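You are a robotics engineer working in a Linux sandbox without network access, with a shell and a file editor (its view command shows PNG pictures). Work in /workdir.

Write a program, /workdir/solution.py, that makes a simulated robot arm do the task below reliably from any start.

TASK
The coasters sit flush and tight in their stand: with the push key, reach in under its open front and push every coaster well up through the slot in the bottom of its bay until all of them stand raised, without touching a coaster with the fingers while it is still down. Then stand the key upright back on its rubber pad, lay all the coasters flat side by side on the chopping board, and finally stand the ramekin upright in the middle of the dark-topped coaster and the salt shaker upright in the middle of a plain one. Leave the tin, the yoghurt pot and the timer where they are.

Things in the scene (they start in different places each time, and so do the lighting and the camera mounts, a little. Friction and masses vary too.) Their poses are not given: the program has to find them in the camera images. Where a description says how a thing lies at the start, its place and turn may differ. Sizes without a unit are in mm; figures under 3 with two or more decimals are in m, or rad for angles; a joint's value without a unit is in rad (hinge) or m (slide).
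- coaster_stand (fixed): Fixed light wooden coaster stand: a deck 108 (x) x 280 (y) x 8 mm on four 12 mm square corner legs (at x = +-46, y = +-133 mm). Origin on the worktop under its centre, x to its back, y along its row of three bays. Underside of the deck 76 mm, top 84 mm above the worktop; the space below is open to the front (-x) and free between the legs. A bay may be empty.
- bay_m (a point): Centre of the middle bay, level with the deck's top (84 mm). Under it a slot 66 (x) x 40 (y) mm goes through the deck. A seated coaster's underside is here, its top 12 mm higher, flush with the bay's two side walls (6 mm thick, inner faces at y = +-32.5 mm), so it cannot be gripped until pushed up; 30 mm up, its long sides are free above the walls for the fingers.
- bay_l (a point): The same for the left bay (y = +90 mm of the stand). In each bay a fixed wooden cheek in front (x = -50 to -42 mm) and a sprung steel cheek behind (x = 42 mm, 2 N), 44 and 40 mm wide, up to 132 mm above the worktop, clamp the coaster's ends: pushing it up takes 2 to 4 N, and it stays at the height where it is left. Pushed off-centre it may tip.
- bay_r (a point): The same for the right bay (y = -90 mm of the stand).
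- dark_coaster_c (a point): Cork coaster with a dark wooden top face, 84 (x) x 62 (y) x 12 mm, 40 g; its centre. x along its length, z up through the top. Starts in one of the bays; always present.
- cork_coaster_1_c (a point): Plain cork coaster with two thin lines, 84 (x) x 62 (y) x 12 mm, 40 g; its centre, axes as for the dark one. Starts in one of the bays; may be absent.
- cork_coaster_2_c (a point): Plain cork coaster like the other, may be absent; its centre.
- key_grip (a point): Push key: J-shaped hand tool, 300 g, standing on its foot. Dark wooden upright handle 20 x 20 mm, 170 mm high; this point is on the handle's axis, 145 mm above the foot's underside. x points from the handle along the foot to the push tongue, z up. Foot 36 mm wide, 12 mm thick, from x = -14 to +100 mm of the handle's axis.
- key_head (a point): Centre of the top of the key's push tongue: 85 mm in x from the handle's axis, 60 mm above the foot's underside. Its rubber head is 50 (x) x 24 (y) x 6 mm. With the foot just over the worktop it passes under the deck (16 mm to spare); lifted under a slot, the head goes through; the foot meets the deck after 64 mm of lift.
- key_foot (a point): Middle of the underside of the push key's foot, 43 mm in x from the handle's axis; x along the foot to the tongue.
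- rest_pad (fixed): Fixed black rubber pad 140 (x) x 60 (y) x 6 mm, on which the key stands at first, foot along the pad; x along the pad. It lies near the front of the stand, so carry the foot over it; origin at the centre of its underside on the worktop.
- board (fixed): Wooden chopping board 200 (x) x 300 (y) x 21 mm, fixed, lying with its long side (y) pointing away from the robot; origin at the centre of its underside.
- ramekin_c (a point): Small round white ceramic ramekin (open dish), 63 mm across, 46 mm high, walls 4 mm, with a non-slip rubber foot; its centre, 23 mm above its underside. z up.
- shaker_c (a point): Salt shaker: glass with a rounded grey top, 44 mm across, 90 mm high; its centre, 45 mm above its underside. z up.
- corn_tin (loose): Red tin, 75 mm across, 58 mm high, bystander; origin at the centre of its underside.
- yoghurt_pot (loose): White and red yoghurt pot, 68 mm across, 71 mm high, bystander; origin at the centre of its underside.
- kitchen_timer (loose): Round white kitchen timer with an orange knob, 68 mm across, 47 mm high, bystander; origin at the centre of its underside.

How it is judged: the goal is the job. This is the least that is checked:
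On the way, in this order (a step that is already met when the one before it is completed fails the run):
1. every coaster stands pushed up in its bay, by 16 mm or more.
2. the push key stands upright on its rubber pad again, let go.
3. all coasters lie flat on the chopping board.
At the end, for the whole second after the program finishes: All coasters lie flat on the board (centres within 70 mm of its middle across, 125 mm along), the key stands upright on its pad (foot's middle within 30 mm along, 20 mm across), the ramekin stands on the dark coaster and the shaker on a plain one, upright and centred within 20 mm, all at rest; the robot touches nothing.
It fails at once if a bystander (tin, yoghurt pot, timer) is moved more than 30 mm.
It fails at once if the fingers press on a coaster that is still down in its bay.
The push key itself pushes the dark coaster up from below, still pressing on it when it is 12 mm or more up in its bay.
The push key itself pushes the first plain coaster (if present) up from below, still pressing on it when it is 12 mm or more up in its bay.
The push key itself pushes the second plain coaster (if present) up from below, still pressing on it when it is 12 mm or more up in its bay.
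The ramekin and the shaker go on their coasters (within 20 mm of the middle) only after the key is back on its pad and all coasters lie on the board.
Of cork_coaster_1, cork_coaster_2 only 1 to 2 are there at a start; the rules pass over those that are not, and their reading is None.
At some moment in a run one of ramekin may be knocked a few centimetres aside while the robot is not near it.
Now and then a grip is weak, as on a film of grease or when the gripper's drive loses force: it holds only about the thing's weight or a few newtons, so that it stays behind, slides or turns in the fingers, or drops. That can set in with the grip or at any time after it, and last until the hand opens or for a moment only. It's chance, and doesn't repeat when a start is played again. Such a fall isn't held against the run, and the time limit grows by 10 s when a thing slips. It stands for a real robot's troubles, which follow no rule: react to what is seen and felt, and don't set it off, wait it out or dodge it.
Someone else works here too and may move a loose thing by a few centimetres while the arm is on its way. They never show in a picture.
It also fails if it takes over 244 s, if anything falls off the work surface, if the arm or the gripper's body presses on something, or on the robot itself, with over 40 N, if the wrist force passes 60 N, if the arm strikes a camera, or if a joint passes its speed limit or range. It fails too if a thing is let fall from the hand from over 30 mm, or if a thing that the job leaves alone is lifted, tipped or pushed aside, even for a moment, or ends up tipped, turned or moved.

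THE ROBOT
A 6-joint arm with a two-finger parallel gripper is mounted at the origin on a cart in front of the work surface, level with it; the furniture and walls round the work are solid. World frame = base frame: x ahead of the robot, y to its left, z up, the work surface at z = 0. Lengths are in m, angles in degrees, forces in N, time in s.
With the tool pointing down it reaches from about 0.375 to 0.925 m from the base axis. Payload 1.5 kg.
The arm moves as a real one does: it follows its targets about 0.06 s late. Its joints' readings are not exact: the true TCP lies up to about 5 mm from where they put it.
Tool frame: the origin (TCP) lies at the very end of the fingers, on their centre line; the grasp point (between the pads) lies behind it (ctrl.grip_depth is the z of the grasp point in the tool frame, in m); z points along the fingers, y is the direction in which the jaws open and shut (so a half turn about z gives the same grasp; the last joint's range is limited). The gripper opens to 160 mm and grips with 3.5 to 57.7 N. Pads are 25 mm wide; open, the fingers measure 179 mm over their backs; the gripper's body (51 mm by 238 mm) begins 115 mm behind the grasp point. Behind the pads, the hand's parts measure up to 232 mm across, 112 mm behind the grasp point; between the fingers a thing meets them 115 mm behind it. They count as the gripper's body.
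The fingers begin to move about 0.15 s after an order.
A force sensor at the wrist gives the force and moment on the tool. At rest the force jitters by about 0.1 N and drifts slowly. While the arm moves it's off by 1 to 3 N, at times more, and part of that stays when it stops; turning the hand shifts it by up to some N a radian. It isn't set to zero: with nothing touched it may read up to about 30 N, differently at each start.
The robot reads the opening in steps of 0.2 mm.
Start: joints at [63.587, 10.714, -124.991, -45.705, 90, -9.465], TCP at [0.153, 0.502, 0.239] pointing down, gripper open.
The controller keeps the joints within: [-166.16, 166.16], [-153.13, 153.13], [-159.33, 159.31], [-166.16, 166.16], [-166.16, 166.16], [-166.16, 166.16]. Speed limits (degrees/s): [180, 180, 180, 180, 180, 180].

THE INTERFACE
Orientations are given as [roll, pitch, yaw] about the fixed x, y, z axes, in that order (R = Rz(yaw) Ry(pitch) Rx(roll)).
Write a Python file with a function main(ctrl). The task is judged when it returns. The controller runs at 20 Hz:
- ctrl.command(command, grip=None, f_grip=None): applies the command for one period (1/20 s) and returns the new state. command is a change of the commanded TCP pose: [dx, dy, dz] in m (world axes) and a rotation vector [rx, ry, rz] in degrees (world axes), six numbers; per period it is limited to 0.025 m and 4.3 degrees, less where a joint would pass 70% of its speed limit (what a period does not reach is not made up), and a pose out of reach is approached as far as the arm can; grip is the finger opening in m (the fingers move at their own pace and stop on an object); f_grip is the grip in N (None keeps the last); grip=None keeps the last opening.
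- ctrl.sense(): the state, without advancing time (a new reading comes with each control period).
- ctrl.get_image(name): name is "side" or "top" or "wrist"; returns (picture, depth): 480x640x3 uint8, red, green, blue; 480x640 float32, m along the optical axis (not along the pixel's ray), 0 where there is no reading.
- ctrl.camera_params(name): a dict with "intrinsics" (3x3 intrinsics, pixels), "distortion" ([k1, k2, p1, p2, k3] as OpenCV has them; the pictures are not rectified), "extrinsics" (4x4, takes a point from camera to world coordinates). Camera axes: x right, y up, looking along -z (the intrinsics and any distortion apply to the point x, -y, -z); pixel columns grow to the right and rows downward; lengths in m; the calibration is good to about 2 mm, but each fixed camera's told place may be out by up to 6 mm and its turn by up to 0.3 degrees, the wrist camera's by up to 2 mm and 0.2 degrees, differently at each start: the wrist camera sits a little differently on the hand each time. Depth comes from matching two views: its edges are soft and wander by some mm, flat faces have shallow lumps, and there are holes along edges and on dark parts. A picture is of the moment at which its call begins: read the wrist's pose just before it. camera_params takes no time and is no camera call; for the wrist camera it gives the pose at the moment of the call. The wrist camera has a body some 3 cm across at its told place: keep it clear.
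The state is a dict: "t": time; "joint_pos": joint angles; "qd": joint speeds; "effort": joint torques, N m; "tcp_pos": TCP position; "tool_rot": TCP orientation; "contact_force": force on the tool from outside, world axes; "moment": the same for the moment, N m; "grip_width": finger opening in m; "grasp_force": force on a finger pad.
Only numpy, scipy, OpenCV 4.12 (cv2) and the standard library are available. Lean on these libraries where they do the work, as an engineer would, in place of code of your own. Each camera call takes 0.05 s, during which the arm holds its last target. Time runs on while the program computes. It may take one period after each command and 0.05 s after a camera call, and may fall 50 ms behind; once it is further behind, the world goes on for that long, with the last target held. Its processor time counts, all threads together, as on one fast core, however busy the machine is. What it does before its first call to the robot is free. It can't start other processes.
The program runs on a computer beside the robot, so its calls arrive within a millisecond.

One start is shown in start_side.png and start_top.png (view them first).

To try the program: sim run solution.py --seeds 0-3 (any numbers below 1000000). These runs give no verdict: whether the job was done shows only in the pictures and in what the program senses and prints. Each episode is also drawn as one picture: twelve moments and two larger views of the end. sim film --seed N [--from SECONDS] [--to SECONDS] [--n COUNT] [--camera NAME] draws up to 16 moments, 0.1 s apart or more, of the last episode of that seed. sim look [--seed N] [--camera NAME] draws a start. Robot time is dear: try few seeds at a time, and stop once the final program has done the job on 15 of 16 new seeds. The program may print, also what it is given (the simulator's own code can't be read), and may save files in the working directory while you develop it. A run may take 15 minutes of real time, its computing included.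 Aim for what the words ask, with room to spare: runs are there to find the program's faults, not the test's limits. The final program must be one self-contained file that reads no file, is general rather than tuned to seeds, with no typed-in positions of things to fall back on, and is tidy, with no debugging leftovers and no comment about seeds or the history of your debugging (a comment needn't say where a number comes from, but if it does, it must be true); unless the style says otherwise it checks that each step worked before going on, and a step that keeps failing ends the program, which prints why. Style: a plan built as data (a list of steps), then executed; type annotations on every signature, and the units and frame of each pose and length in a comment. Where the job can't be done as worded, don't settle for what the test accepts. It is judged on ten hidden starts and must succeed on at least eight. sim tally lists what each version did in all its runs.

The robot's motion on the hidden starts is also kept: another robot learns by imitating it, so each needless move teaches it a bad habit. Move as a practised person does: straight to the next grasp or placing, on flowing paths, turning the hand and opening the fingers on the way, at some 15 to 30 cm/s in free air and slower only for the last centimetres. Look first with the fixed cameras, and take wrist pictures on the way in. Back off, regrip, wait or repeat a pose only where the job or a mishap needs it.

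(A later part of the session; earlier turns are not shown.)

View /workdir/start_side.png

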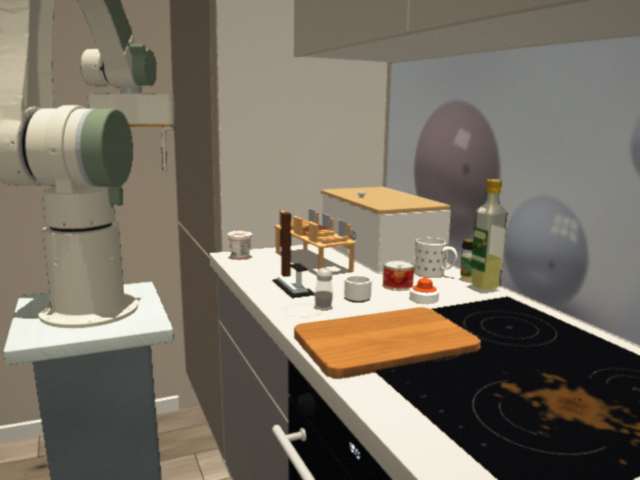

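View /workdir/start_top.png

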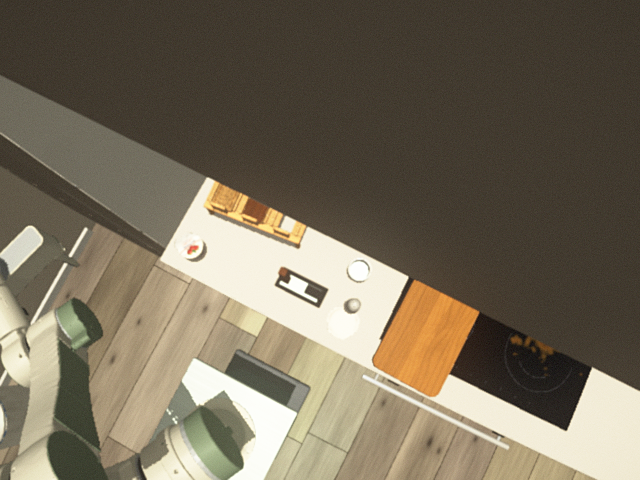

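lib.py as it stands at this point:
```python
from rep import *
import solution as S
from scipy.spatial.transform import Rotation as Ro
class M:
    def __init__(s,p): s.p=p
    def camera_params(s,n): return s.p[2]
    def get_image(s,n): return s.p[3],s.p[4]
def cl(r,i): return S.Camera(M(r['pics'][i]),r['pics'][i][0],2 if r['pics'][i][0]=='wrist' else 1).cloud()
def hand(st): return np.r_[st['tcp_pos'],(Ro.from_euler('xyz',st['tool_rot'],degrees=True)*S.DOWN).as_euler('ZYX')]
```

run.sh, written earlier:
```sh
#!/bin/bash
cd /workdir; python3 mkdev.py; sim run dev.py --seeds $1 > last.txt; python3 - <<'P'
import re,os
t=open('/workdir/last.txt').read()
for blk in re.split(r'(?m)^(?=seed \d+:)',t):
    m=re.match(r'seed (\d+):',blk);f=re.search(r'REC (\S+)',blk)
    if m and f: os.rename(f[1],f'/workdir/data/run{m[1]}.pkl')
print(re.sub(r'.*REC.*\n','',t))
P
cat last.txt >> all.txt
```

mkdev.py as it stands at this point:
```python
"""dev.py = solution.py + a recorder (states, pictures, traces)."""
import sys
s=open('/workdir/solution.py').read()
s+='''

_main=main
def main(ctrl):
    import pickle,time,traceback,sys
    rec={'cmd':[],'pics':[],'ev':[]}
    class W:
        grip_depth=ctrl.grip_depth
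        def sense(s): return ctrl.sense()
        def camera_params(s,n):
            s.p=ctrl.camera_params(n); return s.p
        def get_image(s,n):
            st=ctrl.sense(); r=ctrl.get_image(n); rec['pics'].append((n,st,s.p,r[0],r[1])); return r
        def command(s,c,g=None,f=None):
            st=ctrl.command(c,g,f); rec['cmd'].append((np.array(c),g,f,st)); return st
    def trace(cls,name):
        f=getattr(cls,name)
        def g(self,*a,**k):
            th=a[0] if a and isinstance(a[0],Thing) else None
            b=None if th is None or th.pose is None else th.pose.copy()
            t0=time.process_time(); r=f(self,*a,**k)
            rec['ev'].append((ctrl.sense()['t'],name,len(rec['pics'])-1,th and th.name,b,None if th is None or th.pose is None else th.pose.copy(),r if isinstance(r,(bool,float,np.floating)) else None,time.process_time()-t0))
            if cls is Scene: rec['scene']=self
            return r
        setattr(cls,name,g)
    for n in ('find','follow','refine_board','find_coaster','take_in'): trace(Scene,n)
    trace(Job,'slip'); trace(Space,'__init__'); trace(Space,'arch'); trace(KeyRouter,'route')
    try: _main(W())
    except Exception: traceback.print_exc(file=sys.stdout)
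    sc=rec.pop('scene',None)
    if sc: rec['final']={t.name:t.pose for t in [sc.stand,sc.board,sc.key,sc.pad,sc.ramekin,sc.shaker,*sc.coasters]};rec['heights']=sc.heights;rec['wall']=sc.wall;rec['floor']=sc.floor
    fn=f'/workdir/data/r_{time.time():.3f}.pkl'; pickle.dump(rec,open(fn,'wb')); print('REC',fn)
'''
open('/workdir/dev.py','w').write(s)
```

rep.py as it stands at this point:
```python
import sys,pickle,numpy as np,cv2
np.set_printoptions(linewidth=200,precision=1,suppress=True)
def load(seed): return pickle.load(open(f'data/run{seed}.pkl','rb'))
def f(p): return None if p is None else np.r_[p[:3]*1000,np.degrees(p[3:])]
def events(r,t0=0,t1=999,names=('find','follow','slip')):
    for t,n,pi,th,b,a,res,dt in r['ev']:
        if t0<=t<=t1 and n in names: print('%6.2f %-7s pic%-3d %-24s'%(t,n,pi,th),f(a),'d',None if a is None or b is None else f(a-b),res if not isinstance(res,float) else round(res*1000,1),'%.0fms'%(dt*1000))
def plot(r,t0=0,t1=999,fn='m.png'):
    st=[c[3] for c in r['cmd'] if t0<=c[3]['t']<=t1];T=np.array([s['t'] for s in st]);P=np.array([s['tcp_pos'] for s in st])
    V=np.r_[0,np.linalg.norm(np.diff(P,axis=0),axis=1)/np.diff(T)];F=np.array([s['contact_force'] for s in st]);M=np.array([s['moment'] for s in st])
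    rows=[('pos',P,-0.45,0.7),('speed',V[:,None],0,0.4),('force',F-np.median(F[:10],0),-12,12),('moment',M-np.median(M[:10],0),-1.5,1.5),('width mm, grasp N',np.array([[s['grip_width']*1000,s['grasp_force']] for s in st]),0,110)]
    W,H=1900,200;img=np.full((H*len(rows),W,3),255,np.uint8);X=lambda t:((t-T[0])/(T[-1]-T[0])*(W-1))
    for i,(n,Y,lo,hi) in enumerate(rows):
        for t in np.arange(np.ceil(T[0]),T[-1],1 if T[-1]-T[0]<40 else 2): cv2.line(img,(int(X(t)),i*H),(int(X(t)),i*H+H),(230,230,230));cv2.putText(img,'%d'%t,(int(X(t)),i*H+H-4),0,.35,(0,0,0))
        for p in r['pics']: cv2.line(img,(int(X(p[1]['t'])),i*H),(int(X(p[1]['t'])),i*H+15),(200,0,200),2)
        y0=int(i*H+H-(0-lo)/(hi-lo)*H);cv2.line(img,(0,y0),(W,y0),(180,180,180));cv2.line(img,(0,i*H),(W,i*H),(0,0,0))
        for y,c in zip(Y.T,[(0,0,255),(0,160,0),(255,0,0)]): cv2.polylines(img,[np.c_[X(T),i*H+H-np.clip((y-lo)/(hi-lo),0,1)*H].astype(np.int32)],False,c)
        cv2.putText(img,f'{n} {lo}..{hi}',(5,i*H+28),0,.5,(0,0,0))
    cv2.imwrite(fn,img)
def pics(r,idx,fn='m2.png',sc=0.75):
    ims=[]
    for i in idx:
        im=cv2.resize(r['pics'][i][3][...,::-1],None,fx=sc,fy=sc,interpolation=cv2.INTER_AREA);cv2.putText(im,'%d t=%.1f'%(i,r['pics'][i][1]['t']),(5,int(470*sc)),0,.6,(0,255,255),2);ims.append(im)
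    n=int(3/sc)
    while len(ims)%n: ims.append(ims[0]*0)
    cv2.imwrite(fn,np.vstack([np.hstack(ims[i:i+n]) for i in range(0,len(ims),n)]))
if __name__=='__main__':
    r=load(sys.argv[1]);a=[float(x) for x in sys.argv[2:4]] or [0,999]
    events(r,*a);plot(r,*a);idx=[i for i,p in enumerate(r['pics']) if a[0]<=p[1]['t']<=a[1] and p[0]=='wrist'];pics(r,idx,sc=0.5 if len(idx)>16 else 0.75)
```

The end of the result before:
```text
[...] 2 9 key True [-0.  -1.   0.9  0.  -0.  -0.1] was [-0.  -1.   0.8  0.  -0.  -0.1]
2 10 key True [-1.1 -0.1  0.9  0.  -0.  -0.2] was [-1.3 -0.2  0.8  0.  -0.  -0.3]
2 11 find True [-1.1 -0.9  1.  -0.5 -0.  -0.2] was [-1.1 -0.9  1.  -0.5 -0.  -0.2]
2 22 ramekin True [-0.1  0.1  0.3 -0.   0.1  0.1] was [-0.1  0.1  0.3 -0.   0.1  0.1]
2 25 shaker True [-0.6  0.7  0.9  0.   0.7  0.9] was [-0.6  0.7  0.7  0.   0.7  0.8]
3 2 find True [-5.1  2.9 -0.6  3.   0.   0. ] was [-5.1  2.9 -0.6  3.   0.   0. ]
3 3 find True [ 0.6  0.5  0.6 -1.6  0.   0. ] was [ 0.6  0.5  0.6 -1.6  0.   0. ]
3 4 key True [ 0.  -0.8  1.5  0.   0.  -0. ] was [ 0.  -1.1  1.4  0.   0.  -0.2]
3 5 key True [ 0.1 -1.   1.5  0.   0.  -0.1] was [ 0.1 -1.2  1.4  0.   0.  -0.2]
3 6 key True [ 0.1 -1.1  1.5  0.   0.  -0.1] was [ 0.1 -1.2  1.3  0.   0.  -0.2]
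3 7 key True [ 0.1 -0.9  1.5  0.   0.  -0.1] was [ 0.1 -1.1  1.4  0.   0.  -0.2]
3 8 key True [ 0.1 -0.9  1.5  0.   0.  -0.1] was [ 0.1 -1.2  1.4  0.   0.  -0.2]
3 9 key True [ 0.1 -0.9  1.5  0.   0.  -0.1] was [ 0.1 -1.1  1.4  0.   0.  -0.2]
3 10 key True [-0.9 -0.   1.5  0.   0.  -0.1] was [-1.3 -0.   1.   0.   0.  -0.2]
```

```bash
cd /workdir; time ./run.sh 0,1,36,39
```

```text
seed 0: ran (48.54 s, 0.19 s of it while the program computed)
  peaks (forces smoothed over 0.04 s; joint_speed as a share of its limit): {'wrist_N': 20.93, 'joint_speed': 0.56}; upsets: ['ramekin knocked at 42.0 s']
  printed:
       0.0 s  survey the stand on the way to the key
       2.6 s  push up the plain coaster from bay 3
       8.3 s  push up the dark coaster
      10.5 s  push up the plain coaster from bay 1
      12.7 s  stand the key on its pad
      16.6 s  lay the plain coaster from bay 1 on the board
      22.3 s  lay the dark coaster on the board
      29.6 s  lay the plain coaster from bay 3 on the board
      33.8 s  mishap: the hand met a force of 19 N
      34.9 s  lay the plain coaster from bay 3 on the board
      37.4 s  mishap: the fingers closed to 69 mm on the plain coaster from bay 3
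      37.7 s  lay the plain coaster from bay 3 on the board
      40.6 s  mishap: the fingers closed to 68 mm on the plain coaster from bay 3
      41.0 s  lay the plain coaster from bay 3 on the board
      43.9 s  mishap: the fingers closed to 69 mm on the plain coaster from bay 3
      44.2 s  lay the plain coaster from bay 3 on the board
      47.2 s  mishap: the fingers closed to 69 mm on the plain coaster from bay 3
    stopped: could not lay the plain coaster from bay 3 on the board: the fingers closed to 69 mm on the plain coaster from bay 3
seed 1: ran (11.12 s, 0.27 s of it while the program computed)
  peaks (forces smoothed over 0.04 s; joint_speed as a share of its limit): {'wrist_N': 4.15, 'joint_speed': 0.51}
  printed:
       0.0 s  survey the stand on the way to the key
       2.4 s  push up the dark coaster
       9.4 s  mishap: the key has slipped in the fingers
    Traceback (most recent call last):
      File "/workdir/dev.py", line 1478, in main
        try: _main(W())
             ~~~~~^^^^^
      File "/workdir/dev.py", line 1447, in main
        execute(job, build_plan(job))
        ~~~~~~~^^^^^^^^^^^^^^^^^^^^^^
      File "/workdir/dev.py", line 1433, in execute
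        job.recover()
        ~~~~~~~~~~~^^
      File "/workdir/dev.py", line 1355, in recover
        self.regrip_key()
        ~~~~~~~~~~~~~~~^^
      File "/workdir/dev.py", line 1361, in regrip_key
        foot = to_local(scene.pad.pose, to_outer(key.pose, PROBES[KEY][:14]))
      File "/workdir/dev.py", line 64, in to_local
        return (points - frame[:3]) @ rotation(frame[3:]).as_matrix()
                         ~~~~~^^^^
    TypeError: 'NoneType' object is not subscriptable
seed 36: stopped at 52.07 s: the program stopped with an error, or used up its computing time (52.07 s, 0.37 s of it while the program computed)
  peaks (forces smoothed over 0.04 s; joint_speed as a share of its limit): {'wrist_N': 20.11, 'joint_speed': 0.86}
  printed:
    Traceback (most recent call last):
      File "/workdir/dev.py", line 1482, in main
    OSError: [Errno 27] File too large
       0.0 s  survey the stand on the way to the key
       2.4 s  push up the dark coaster
      10.2 s  mishap: the key has slipped in the fingers
      10.5 s  mishap: the hand met a force of 21 N
      12.4 s  push up the dark coaster
      13.9 s  push up the plain coaster from bay 2
      16.1 s  stand the key on its pad
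      21.7 s  mishap: the key has slipped in the fingers
      23.4 s  stand the key on its pad
      24.8 s  lay the plain coaster from bay 2 on the board
      30.0 s  mishap: something is in the way of the plain coaster from bay 2
      30.4 s  lay the plain coaster from bay 2 on the board
      30.6 s  mishap: something is in the way of the plain coaster from bay 2
      31.0 s  lay the plain coaster from bay 2 on the board
      31.3 s  mishap: something is in the way of the plain coaster from bay 2
      31.7 s  lay the plain coaster from bay 2 on the board
      31.9 s  mishap: something is in the way of the plain coaster from bay 2
      32.3 s  lay the plain coaster from bay 2 on the board
      33.5 s  lay the dark coaster on the board
      40.9 s  stand the ramekin on the dark coaster
      45.4 s  stand the shaker on the plain coaster from bay 2
      51.1 s  inspect the result
      52.0 s  done
seed 39: ran (25.36 s, 0.26 s of it while the program computed)
  peaks (forces smoothed over 0.04 s; joint_speed as a share of its limit): {'wrist_N': 9.56, 'joint_speed': 0.56}
  printed:
       0.0 s  survey the stand on the way to the key
       2.5 s  push up the plain coaster from bay 3
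       8.4 s  push up the plain coaster from bay 2
      10.5 s  push up the dark coaster
      12.7 s  stand the key on its pad
      16.6 s  lay the dark coaster on the board
      21.4 s  mishap: something is in the way of the dark coaster
      21.8 s  lay the dark coaster on the board
      22.1 s  mishap: something is in the way of the dark coaster
      22.4 s  lay the dark coaster on the board
      22.7 s  mishap: something is in the way of the dark coaster
      23.1 s  lay the dark coaster on the board
      23.4 s  mishap: something is in the way of the dark coaster
      23.8 s  lay the dark coaster on the board
      24.0 s  mishap: something is in the way of the dark coaster
    stopped: could not lay the dark coaster on the board: something is in the way of the dark coaster
seed 0 drawn, picture: /workdir/pics/film_52_0.png
seed 1 drawn, picture: /workdir/pics/film_52_1.png
seed 36 drawn, picture: /workdir/pics/film_52_36.png
seed 39 drawn, picture: /workdir/pics/film_52_39.png
4 run


real	3m11.557s
user	0m0.183s
sys	0m0.120s
```

```bash
cd /workdir; ls -la data/r_* ; rm -f data/r_*; python3 rep.py 1; cp m.png m3.png; cp m2.png m4.png;  python3 rep.py 0 29 41; ulimit -f; df -h . | tail -1
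```

View /workdir/m.png

View /workdir/m2.png

View /workdir/m3.png

View /workdir/m4.png

```text
-rw-r--r-- 1 agent agent 67108864 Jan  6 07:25 data/r_1799220355.691.pkl
  2.44 find    pic2   key                      [553.4 153.9   4.7 -84.6   0.    0. ] d [-0.9  6.1 -1.7  2.8  0.   0. ] True 47ms
  3.04 find    pic3   key                      [552.3 154.    5.1 -85.7   0.    0. ] d [-1.1  0.1  0.4 -1.1  0.   0. ] True 38ms
  9.37 follow  pic4   key                      [376.6 154.5   7.4   2.   -0.3  -0.3] d [ 0.1 -0.9 -4.2  0.  -0.  -0.3] True 28ms
  9.37 slip    pic4   None                     None d None 4.3 29ms
  9.82 follow  pic5   key                      [377.9 161.3  18.3   4.7  -0.2  -0.3] d [ 0.  -0.1 -0.   0.  -0.  -0. ] True 17ms
  9.82 slip    pic5   None                     None d None 0.1 18ms
 29.64 find    pic17  dark coaster             [ 513.  -343.4   22.2    1.5   -0.1    0.4] d [ 0.1 -0.4 -0.6 -0.   0.1  0.5] True 17ms
 32.64 find    pic18  plain coaster from bay 3 [524.6 295.7 119.5  -5.6  -0.1   0.2] d [ 2.1 -1.   1.5  0.5 -0.1  0.3] True 18ms
 35.99 find    pic19  plain coaster from bay 3 [522.8 273.9 110.7  -4.7  -0.2  35.7] d [ -1.8 -21.8  -8.7   0.9  -0.2  35.5] True 16ms
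 36.69 find    pic20  plain coaster from bay 3 [522.5 272.8 110.9  -5.3   0.2  35.9] d [-0.3 -1.1  0.2 -0.7  0.5  0.2] True 17ms
 39.14 find    pic21  plain coaster from bay 3 [523.2 274.1 110.9  -5.2   0.4  35.6] d [ 0.7  1.3 -0.1  0.1  0.2 -0.3] True 27ms
 39.89 find    pic22  plain coaster from bay 3 [523.1 272.2 110.6  -5.    0.   36. ] d [-0.1 -1.9 -0.2  0.2 -0.4  0.4] True 15ms
unlimited
/dev/vda        252G  3.1G   79G   4% /
```

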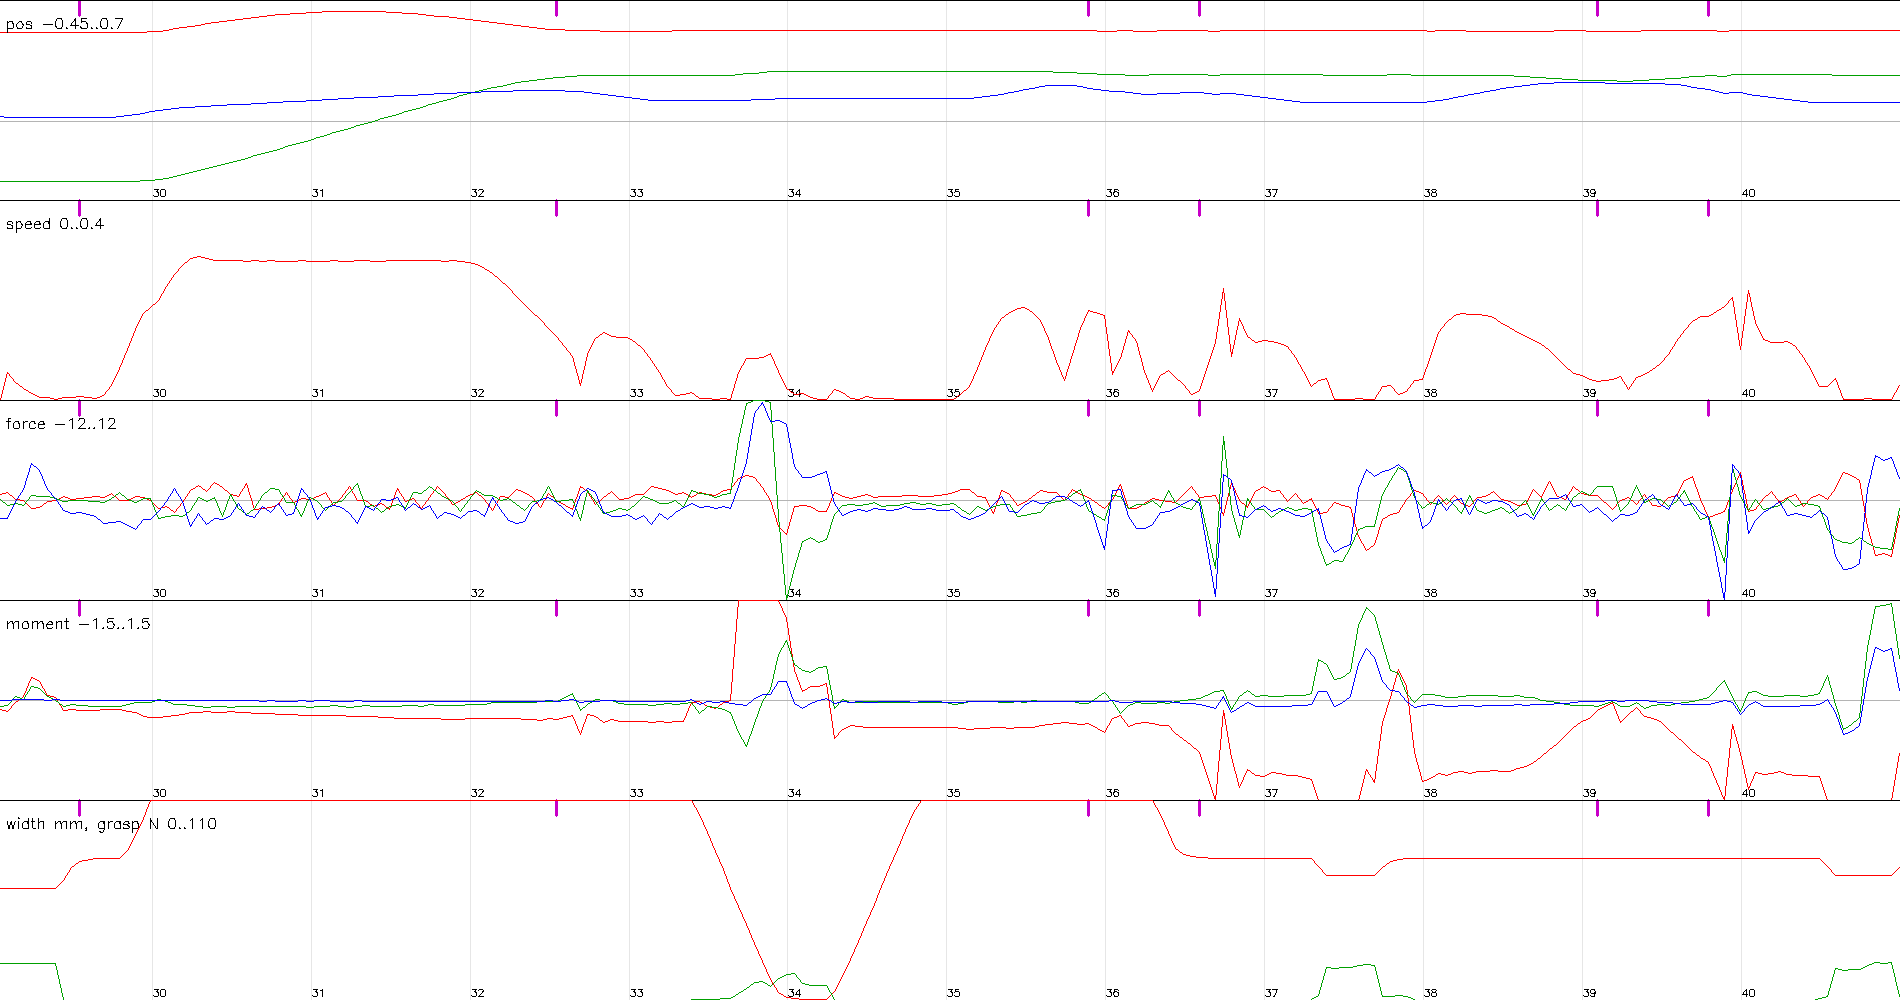

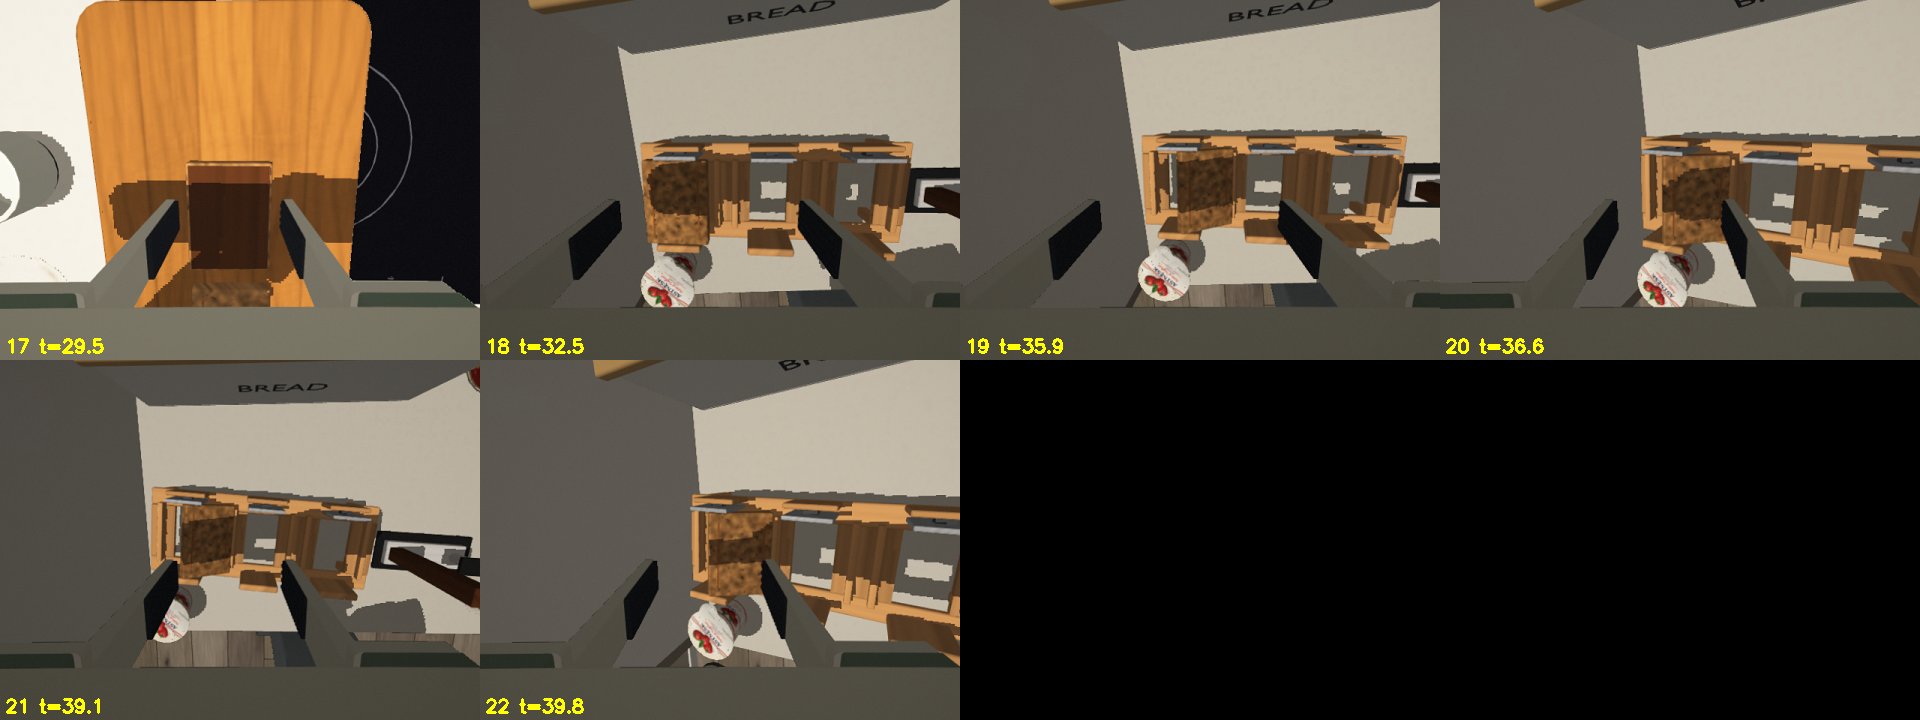

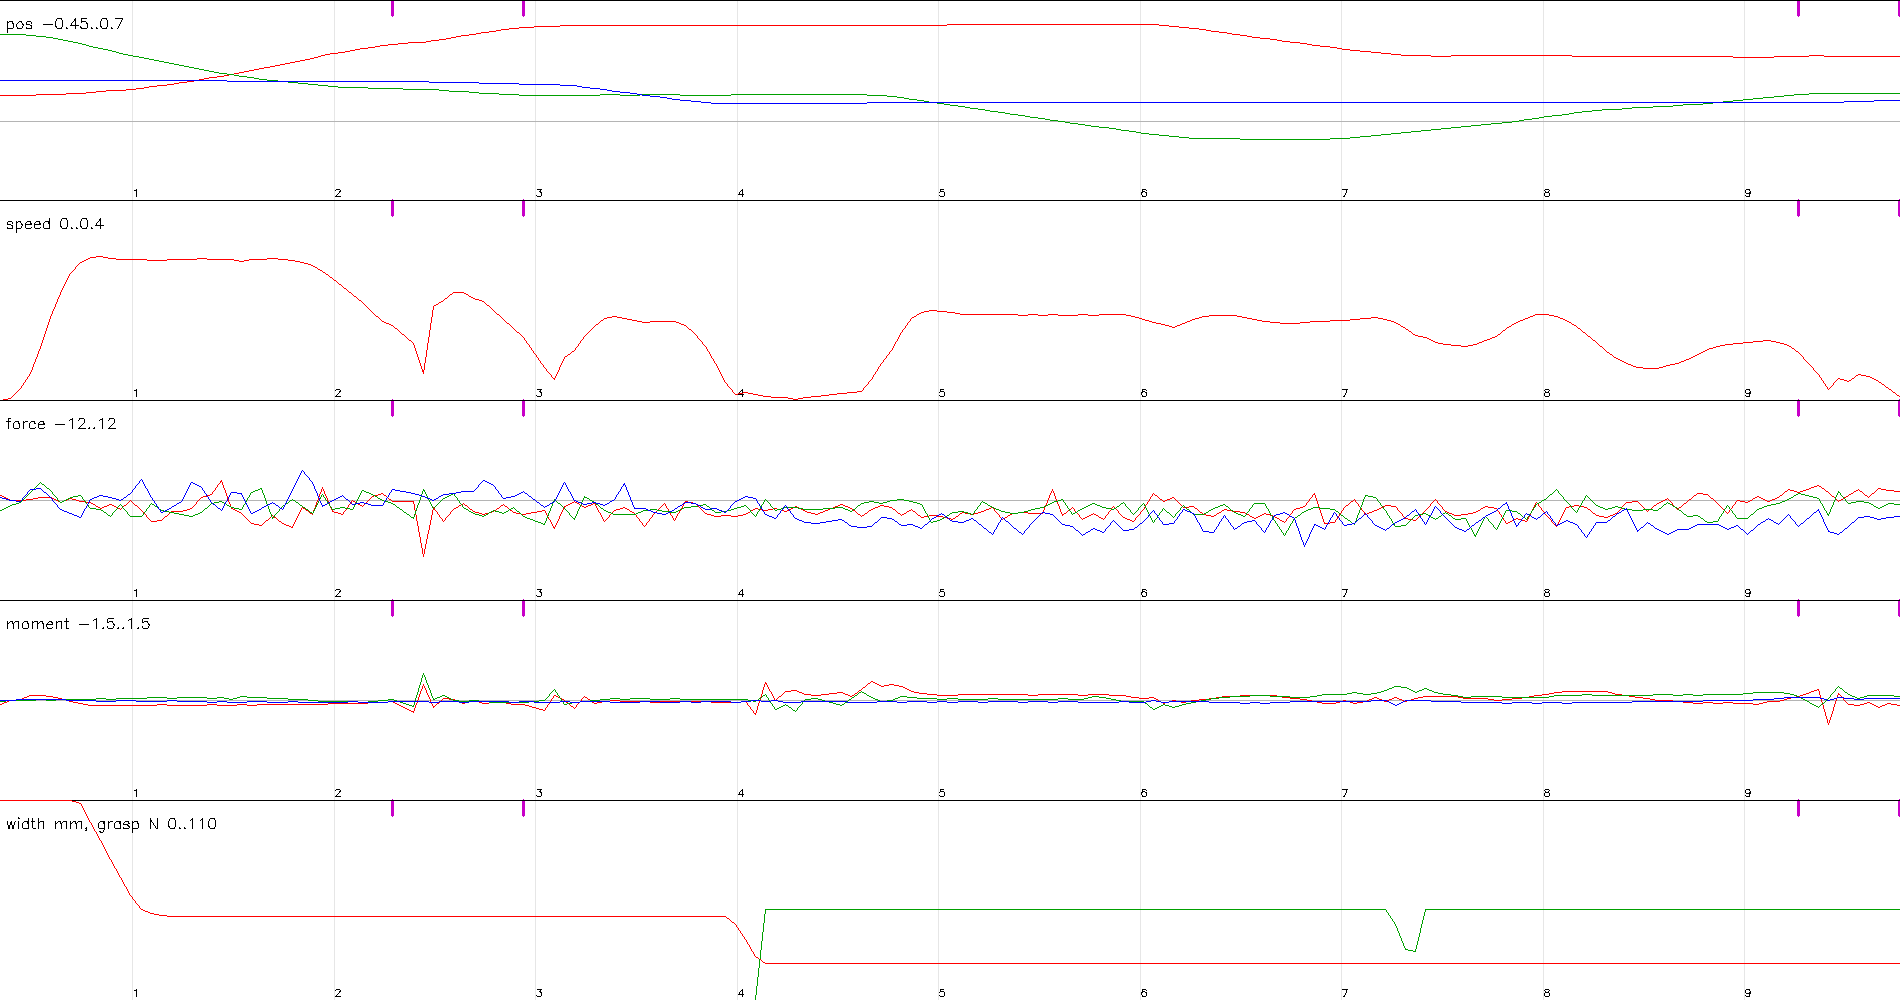

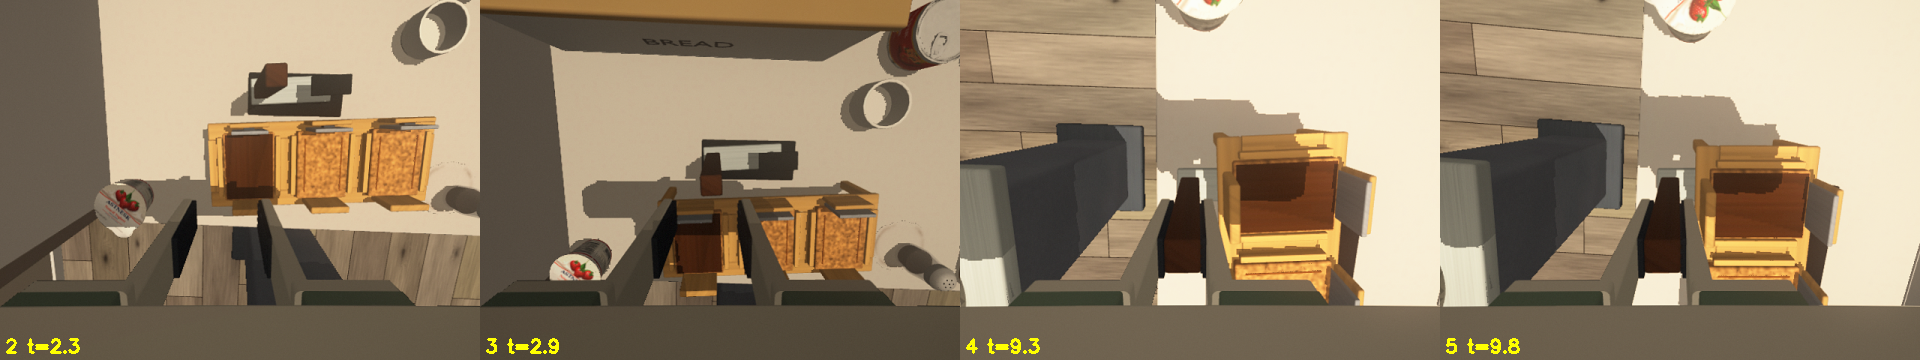

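```bash
cd /workdir; python3 - <<'E'
s=open('mkdev.py').read()
s=s.replace("    fn=f'/workdir/data/r_","    rec['pics']=[(n,st,p,cv2.imencode('.png',a)[1],cv2.imencode('.png',np.clip(np.round(d*1e4),0,65535).astype(np.uint16))[1]) for n,st,p,a,d in rec['pics'][:70]]\n    fn=f'/workdir/data/r_")
open('mkdev.py','w').write(s)
s=open('rep.py').read()
s=s.replace("def load(seed): return pickle.load(open(f'data/run{seed}.pkl','rb'))","""def load(seed):
    r=pickle.load(open(f'data/run{seed}.pkl','rb'))
    r['pics']=[p if p[3].ndim==3 else (*p[:3],cv2.imdecode(p[3],-1),cv2.imdecode(p[4],-1).astype(np.float32)/1e4) for p in r['pics']]
    return r""")
open('rep.py','w').write(s)
E
cat > t.py <<'E'
from lib import *
np.set_printoptions(precision=2)
for seed in (0,1,2,3,39):
    r=load(seed);st=[c[3] for c in r['cmd'] if c[2]==50 and c[1]==0 and c[3]['grasp_force']>10]
    F=np.array([s['contact_force'] for s in st]);Mo=np.array([s['moment'] for s in st]);T=np.array([s['t'] for s in st])
    fz=np.convolve(F[:,2],np.ones(5)/5,'valid');d=fz[8:]-fz[:-8]
    print(seed,'fz sd',F[:,2].std().round(2),'step',np.sort(d)[-12::2],T[12:][np.argsort(d)[-12::2]])
r=load(1);print([(round(c[3]['t'],2),round(c[3]['grasp_force'],1),round(c[3]['grip_width']*1000,1)) for c in r['cmd'] if 7.1<c[3]['t']<7.6])
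for seed in (0,1,2,3,39):
    r=load(seed)
    for i in (2,3):
        c=cl(r,i);k=[e for e in r['ev'] if e[1]=='find'][0][5];fl=np.median(c.between(-.01,.004).points[:,2]);low=c.around(S.compose(k,S.KEY_FOOT),.08).between(fl+.0035,fl+.009);print(seed,i,len(low),np.percentile(low.colours.max(1),[10,50,70,80,90,97]))
E
python3 t.py
```

```text
0 fz sd 1.11 step [1.85 1.9  2.08 2.09 2.13 2.21] [13.99 10.94 13.04 13.19 13.09 10.89]
1 fz sd 0.92 step [0.63 0.7  0.74 0.84 0.94 1.37] [8.12 6.37 6.42 7.42 9.37 6.22]
2 fz sd 0.96 step [1.54 1.62 1.85 2.24 2.68 3.03] [11.93  8.97  8.88 10.97 11.03 11.07]
3 fz sd 1.1 step [2.06 2.29 2.48 2.6  2.64 2.89] [11.48 11.73 11.53  9.38  9.53 11.58]
39 fz sd 1.1 step [2.   2.29 2.56 2.69 2.74 2.91] [11.75 13.   13.2  10.95 13.15 13.1 ]
[(7.12, 50.0, 19.8), (7.17, 50.0, 19.8), (7.22, 50.0, 19.8), (7.27, 41.3, 19.8), (7.32, 27.9, 19.8), (7.37, 26.7, 19.8), (7.42, 50.0, 19.8), (7.47, 50.0, 19.8), (7.52, 50.0, 19.8), (7.57, 50.0, 19.8)]
0 2 484 [10.   22.   24.   25.   29.   98.02]
0 3 426 [ 7.   16.5  19.   20.   23.5  74.25]
1 2 590 [ 59.    63.    64.    65.    67.   105.33]
1 3 438 [ 41.  50.  54.  57.  59. 102.]
2 2 400 [ 14.    24.    26.    27.    47.6  192.03]
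2 3 428 [ 11.    21.    24.    27.6   85.   173.52]
3 2 468 [12.7 28.  30.  31.  32.  61. ]
3 3 459 [ 10.   14.   16.   20.   30.  121.5]
39 2 339 [ 14.   27.   29.   31.   69.6 169. ]
39 3 308 [  8.   18.   23.   24.   55.3 129. ]
```

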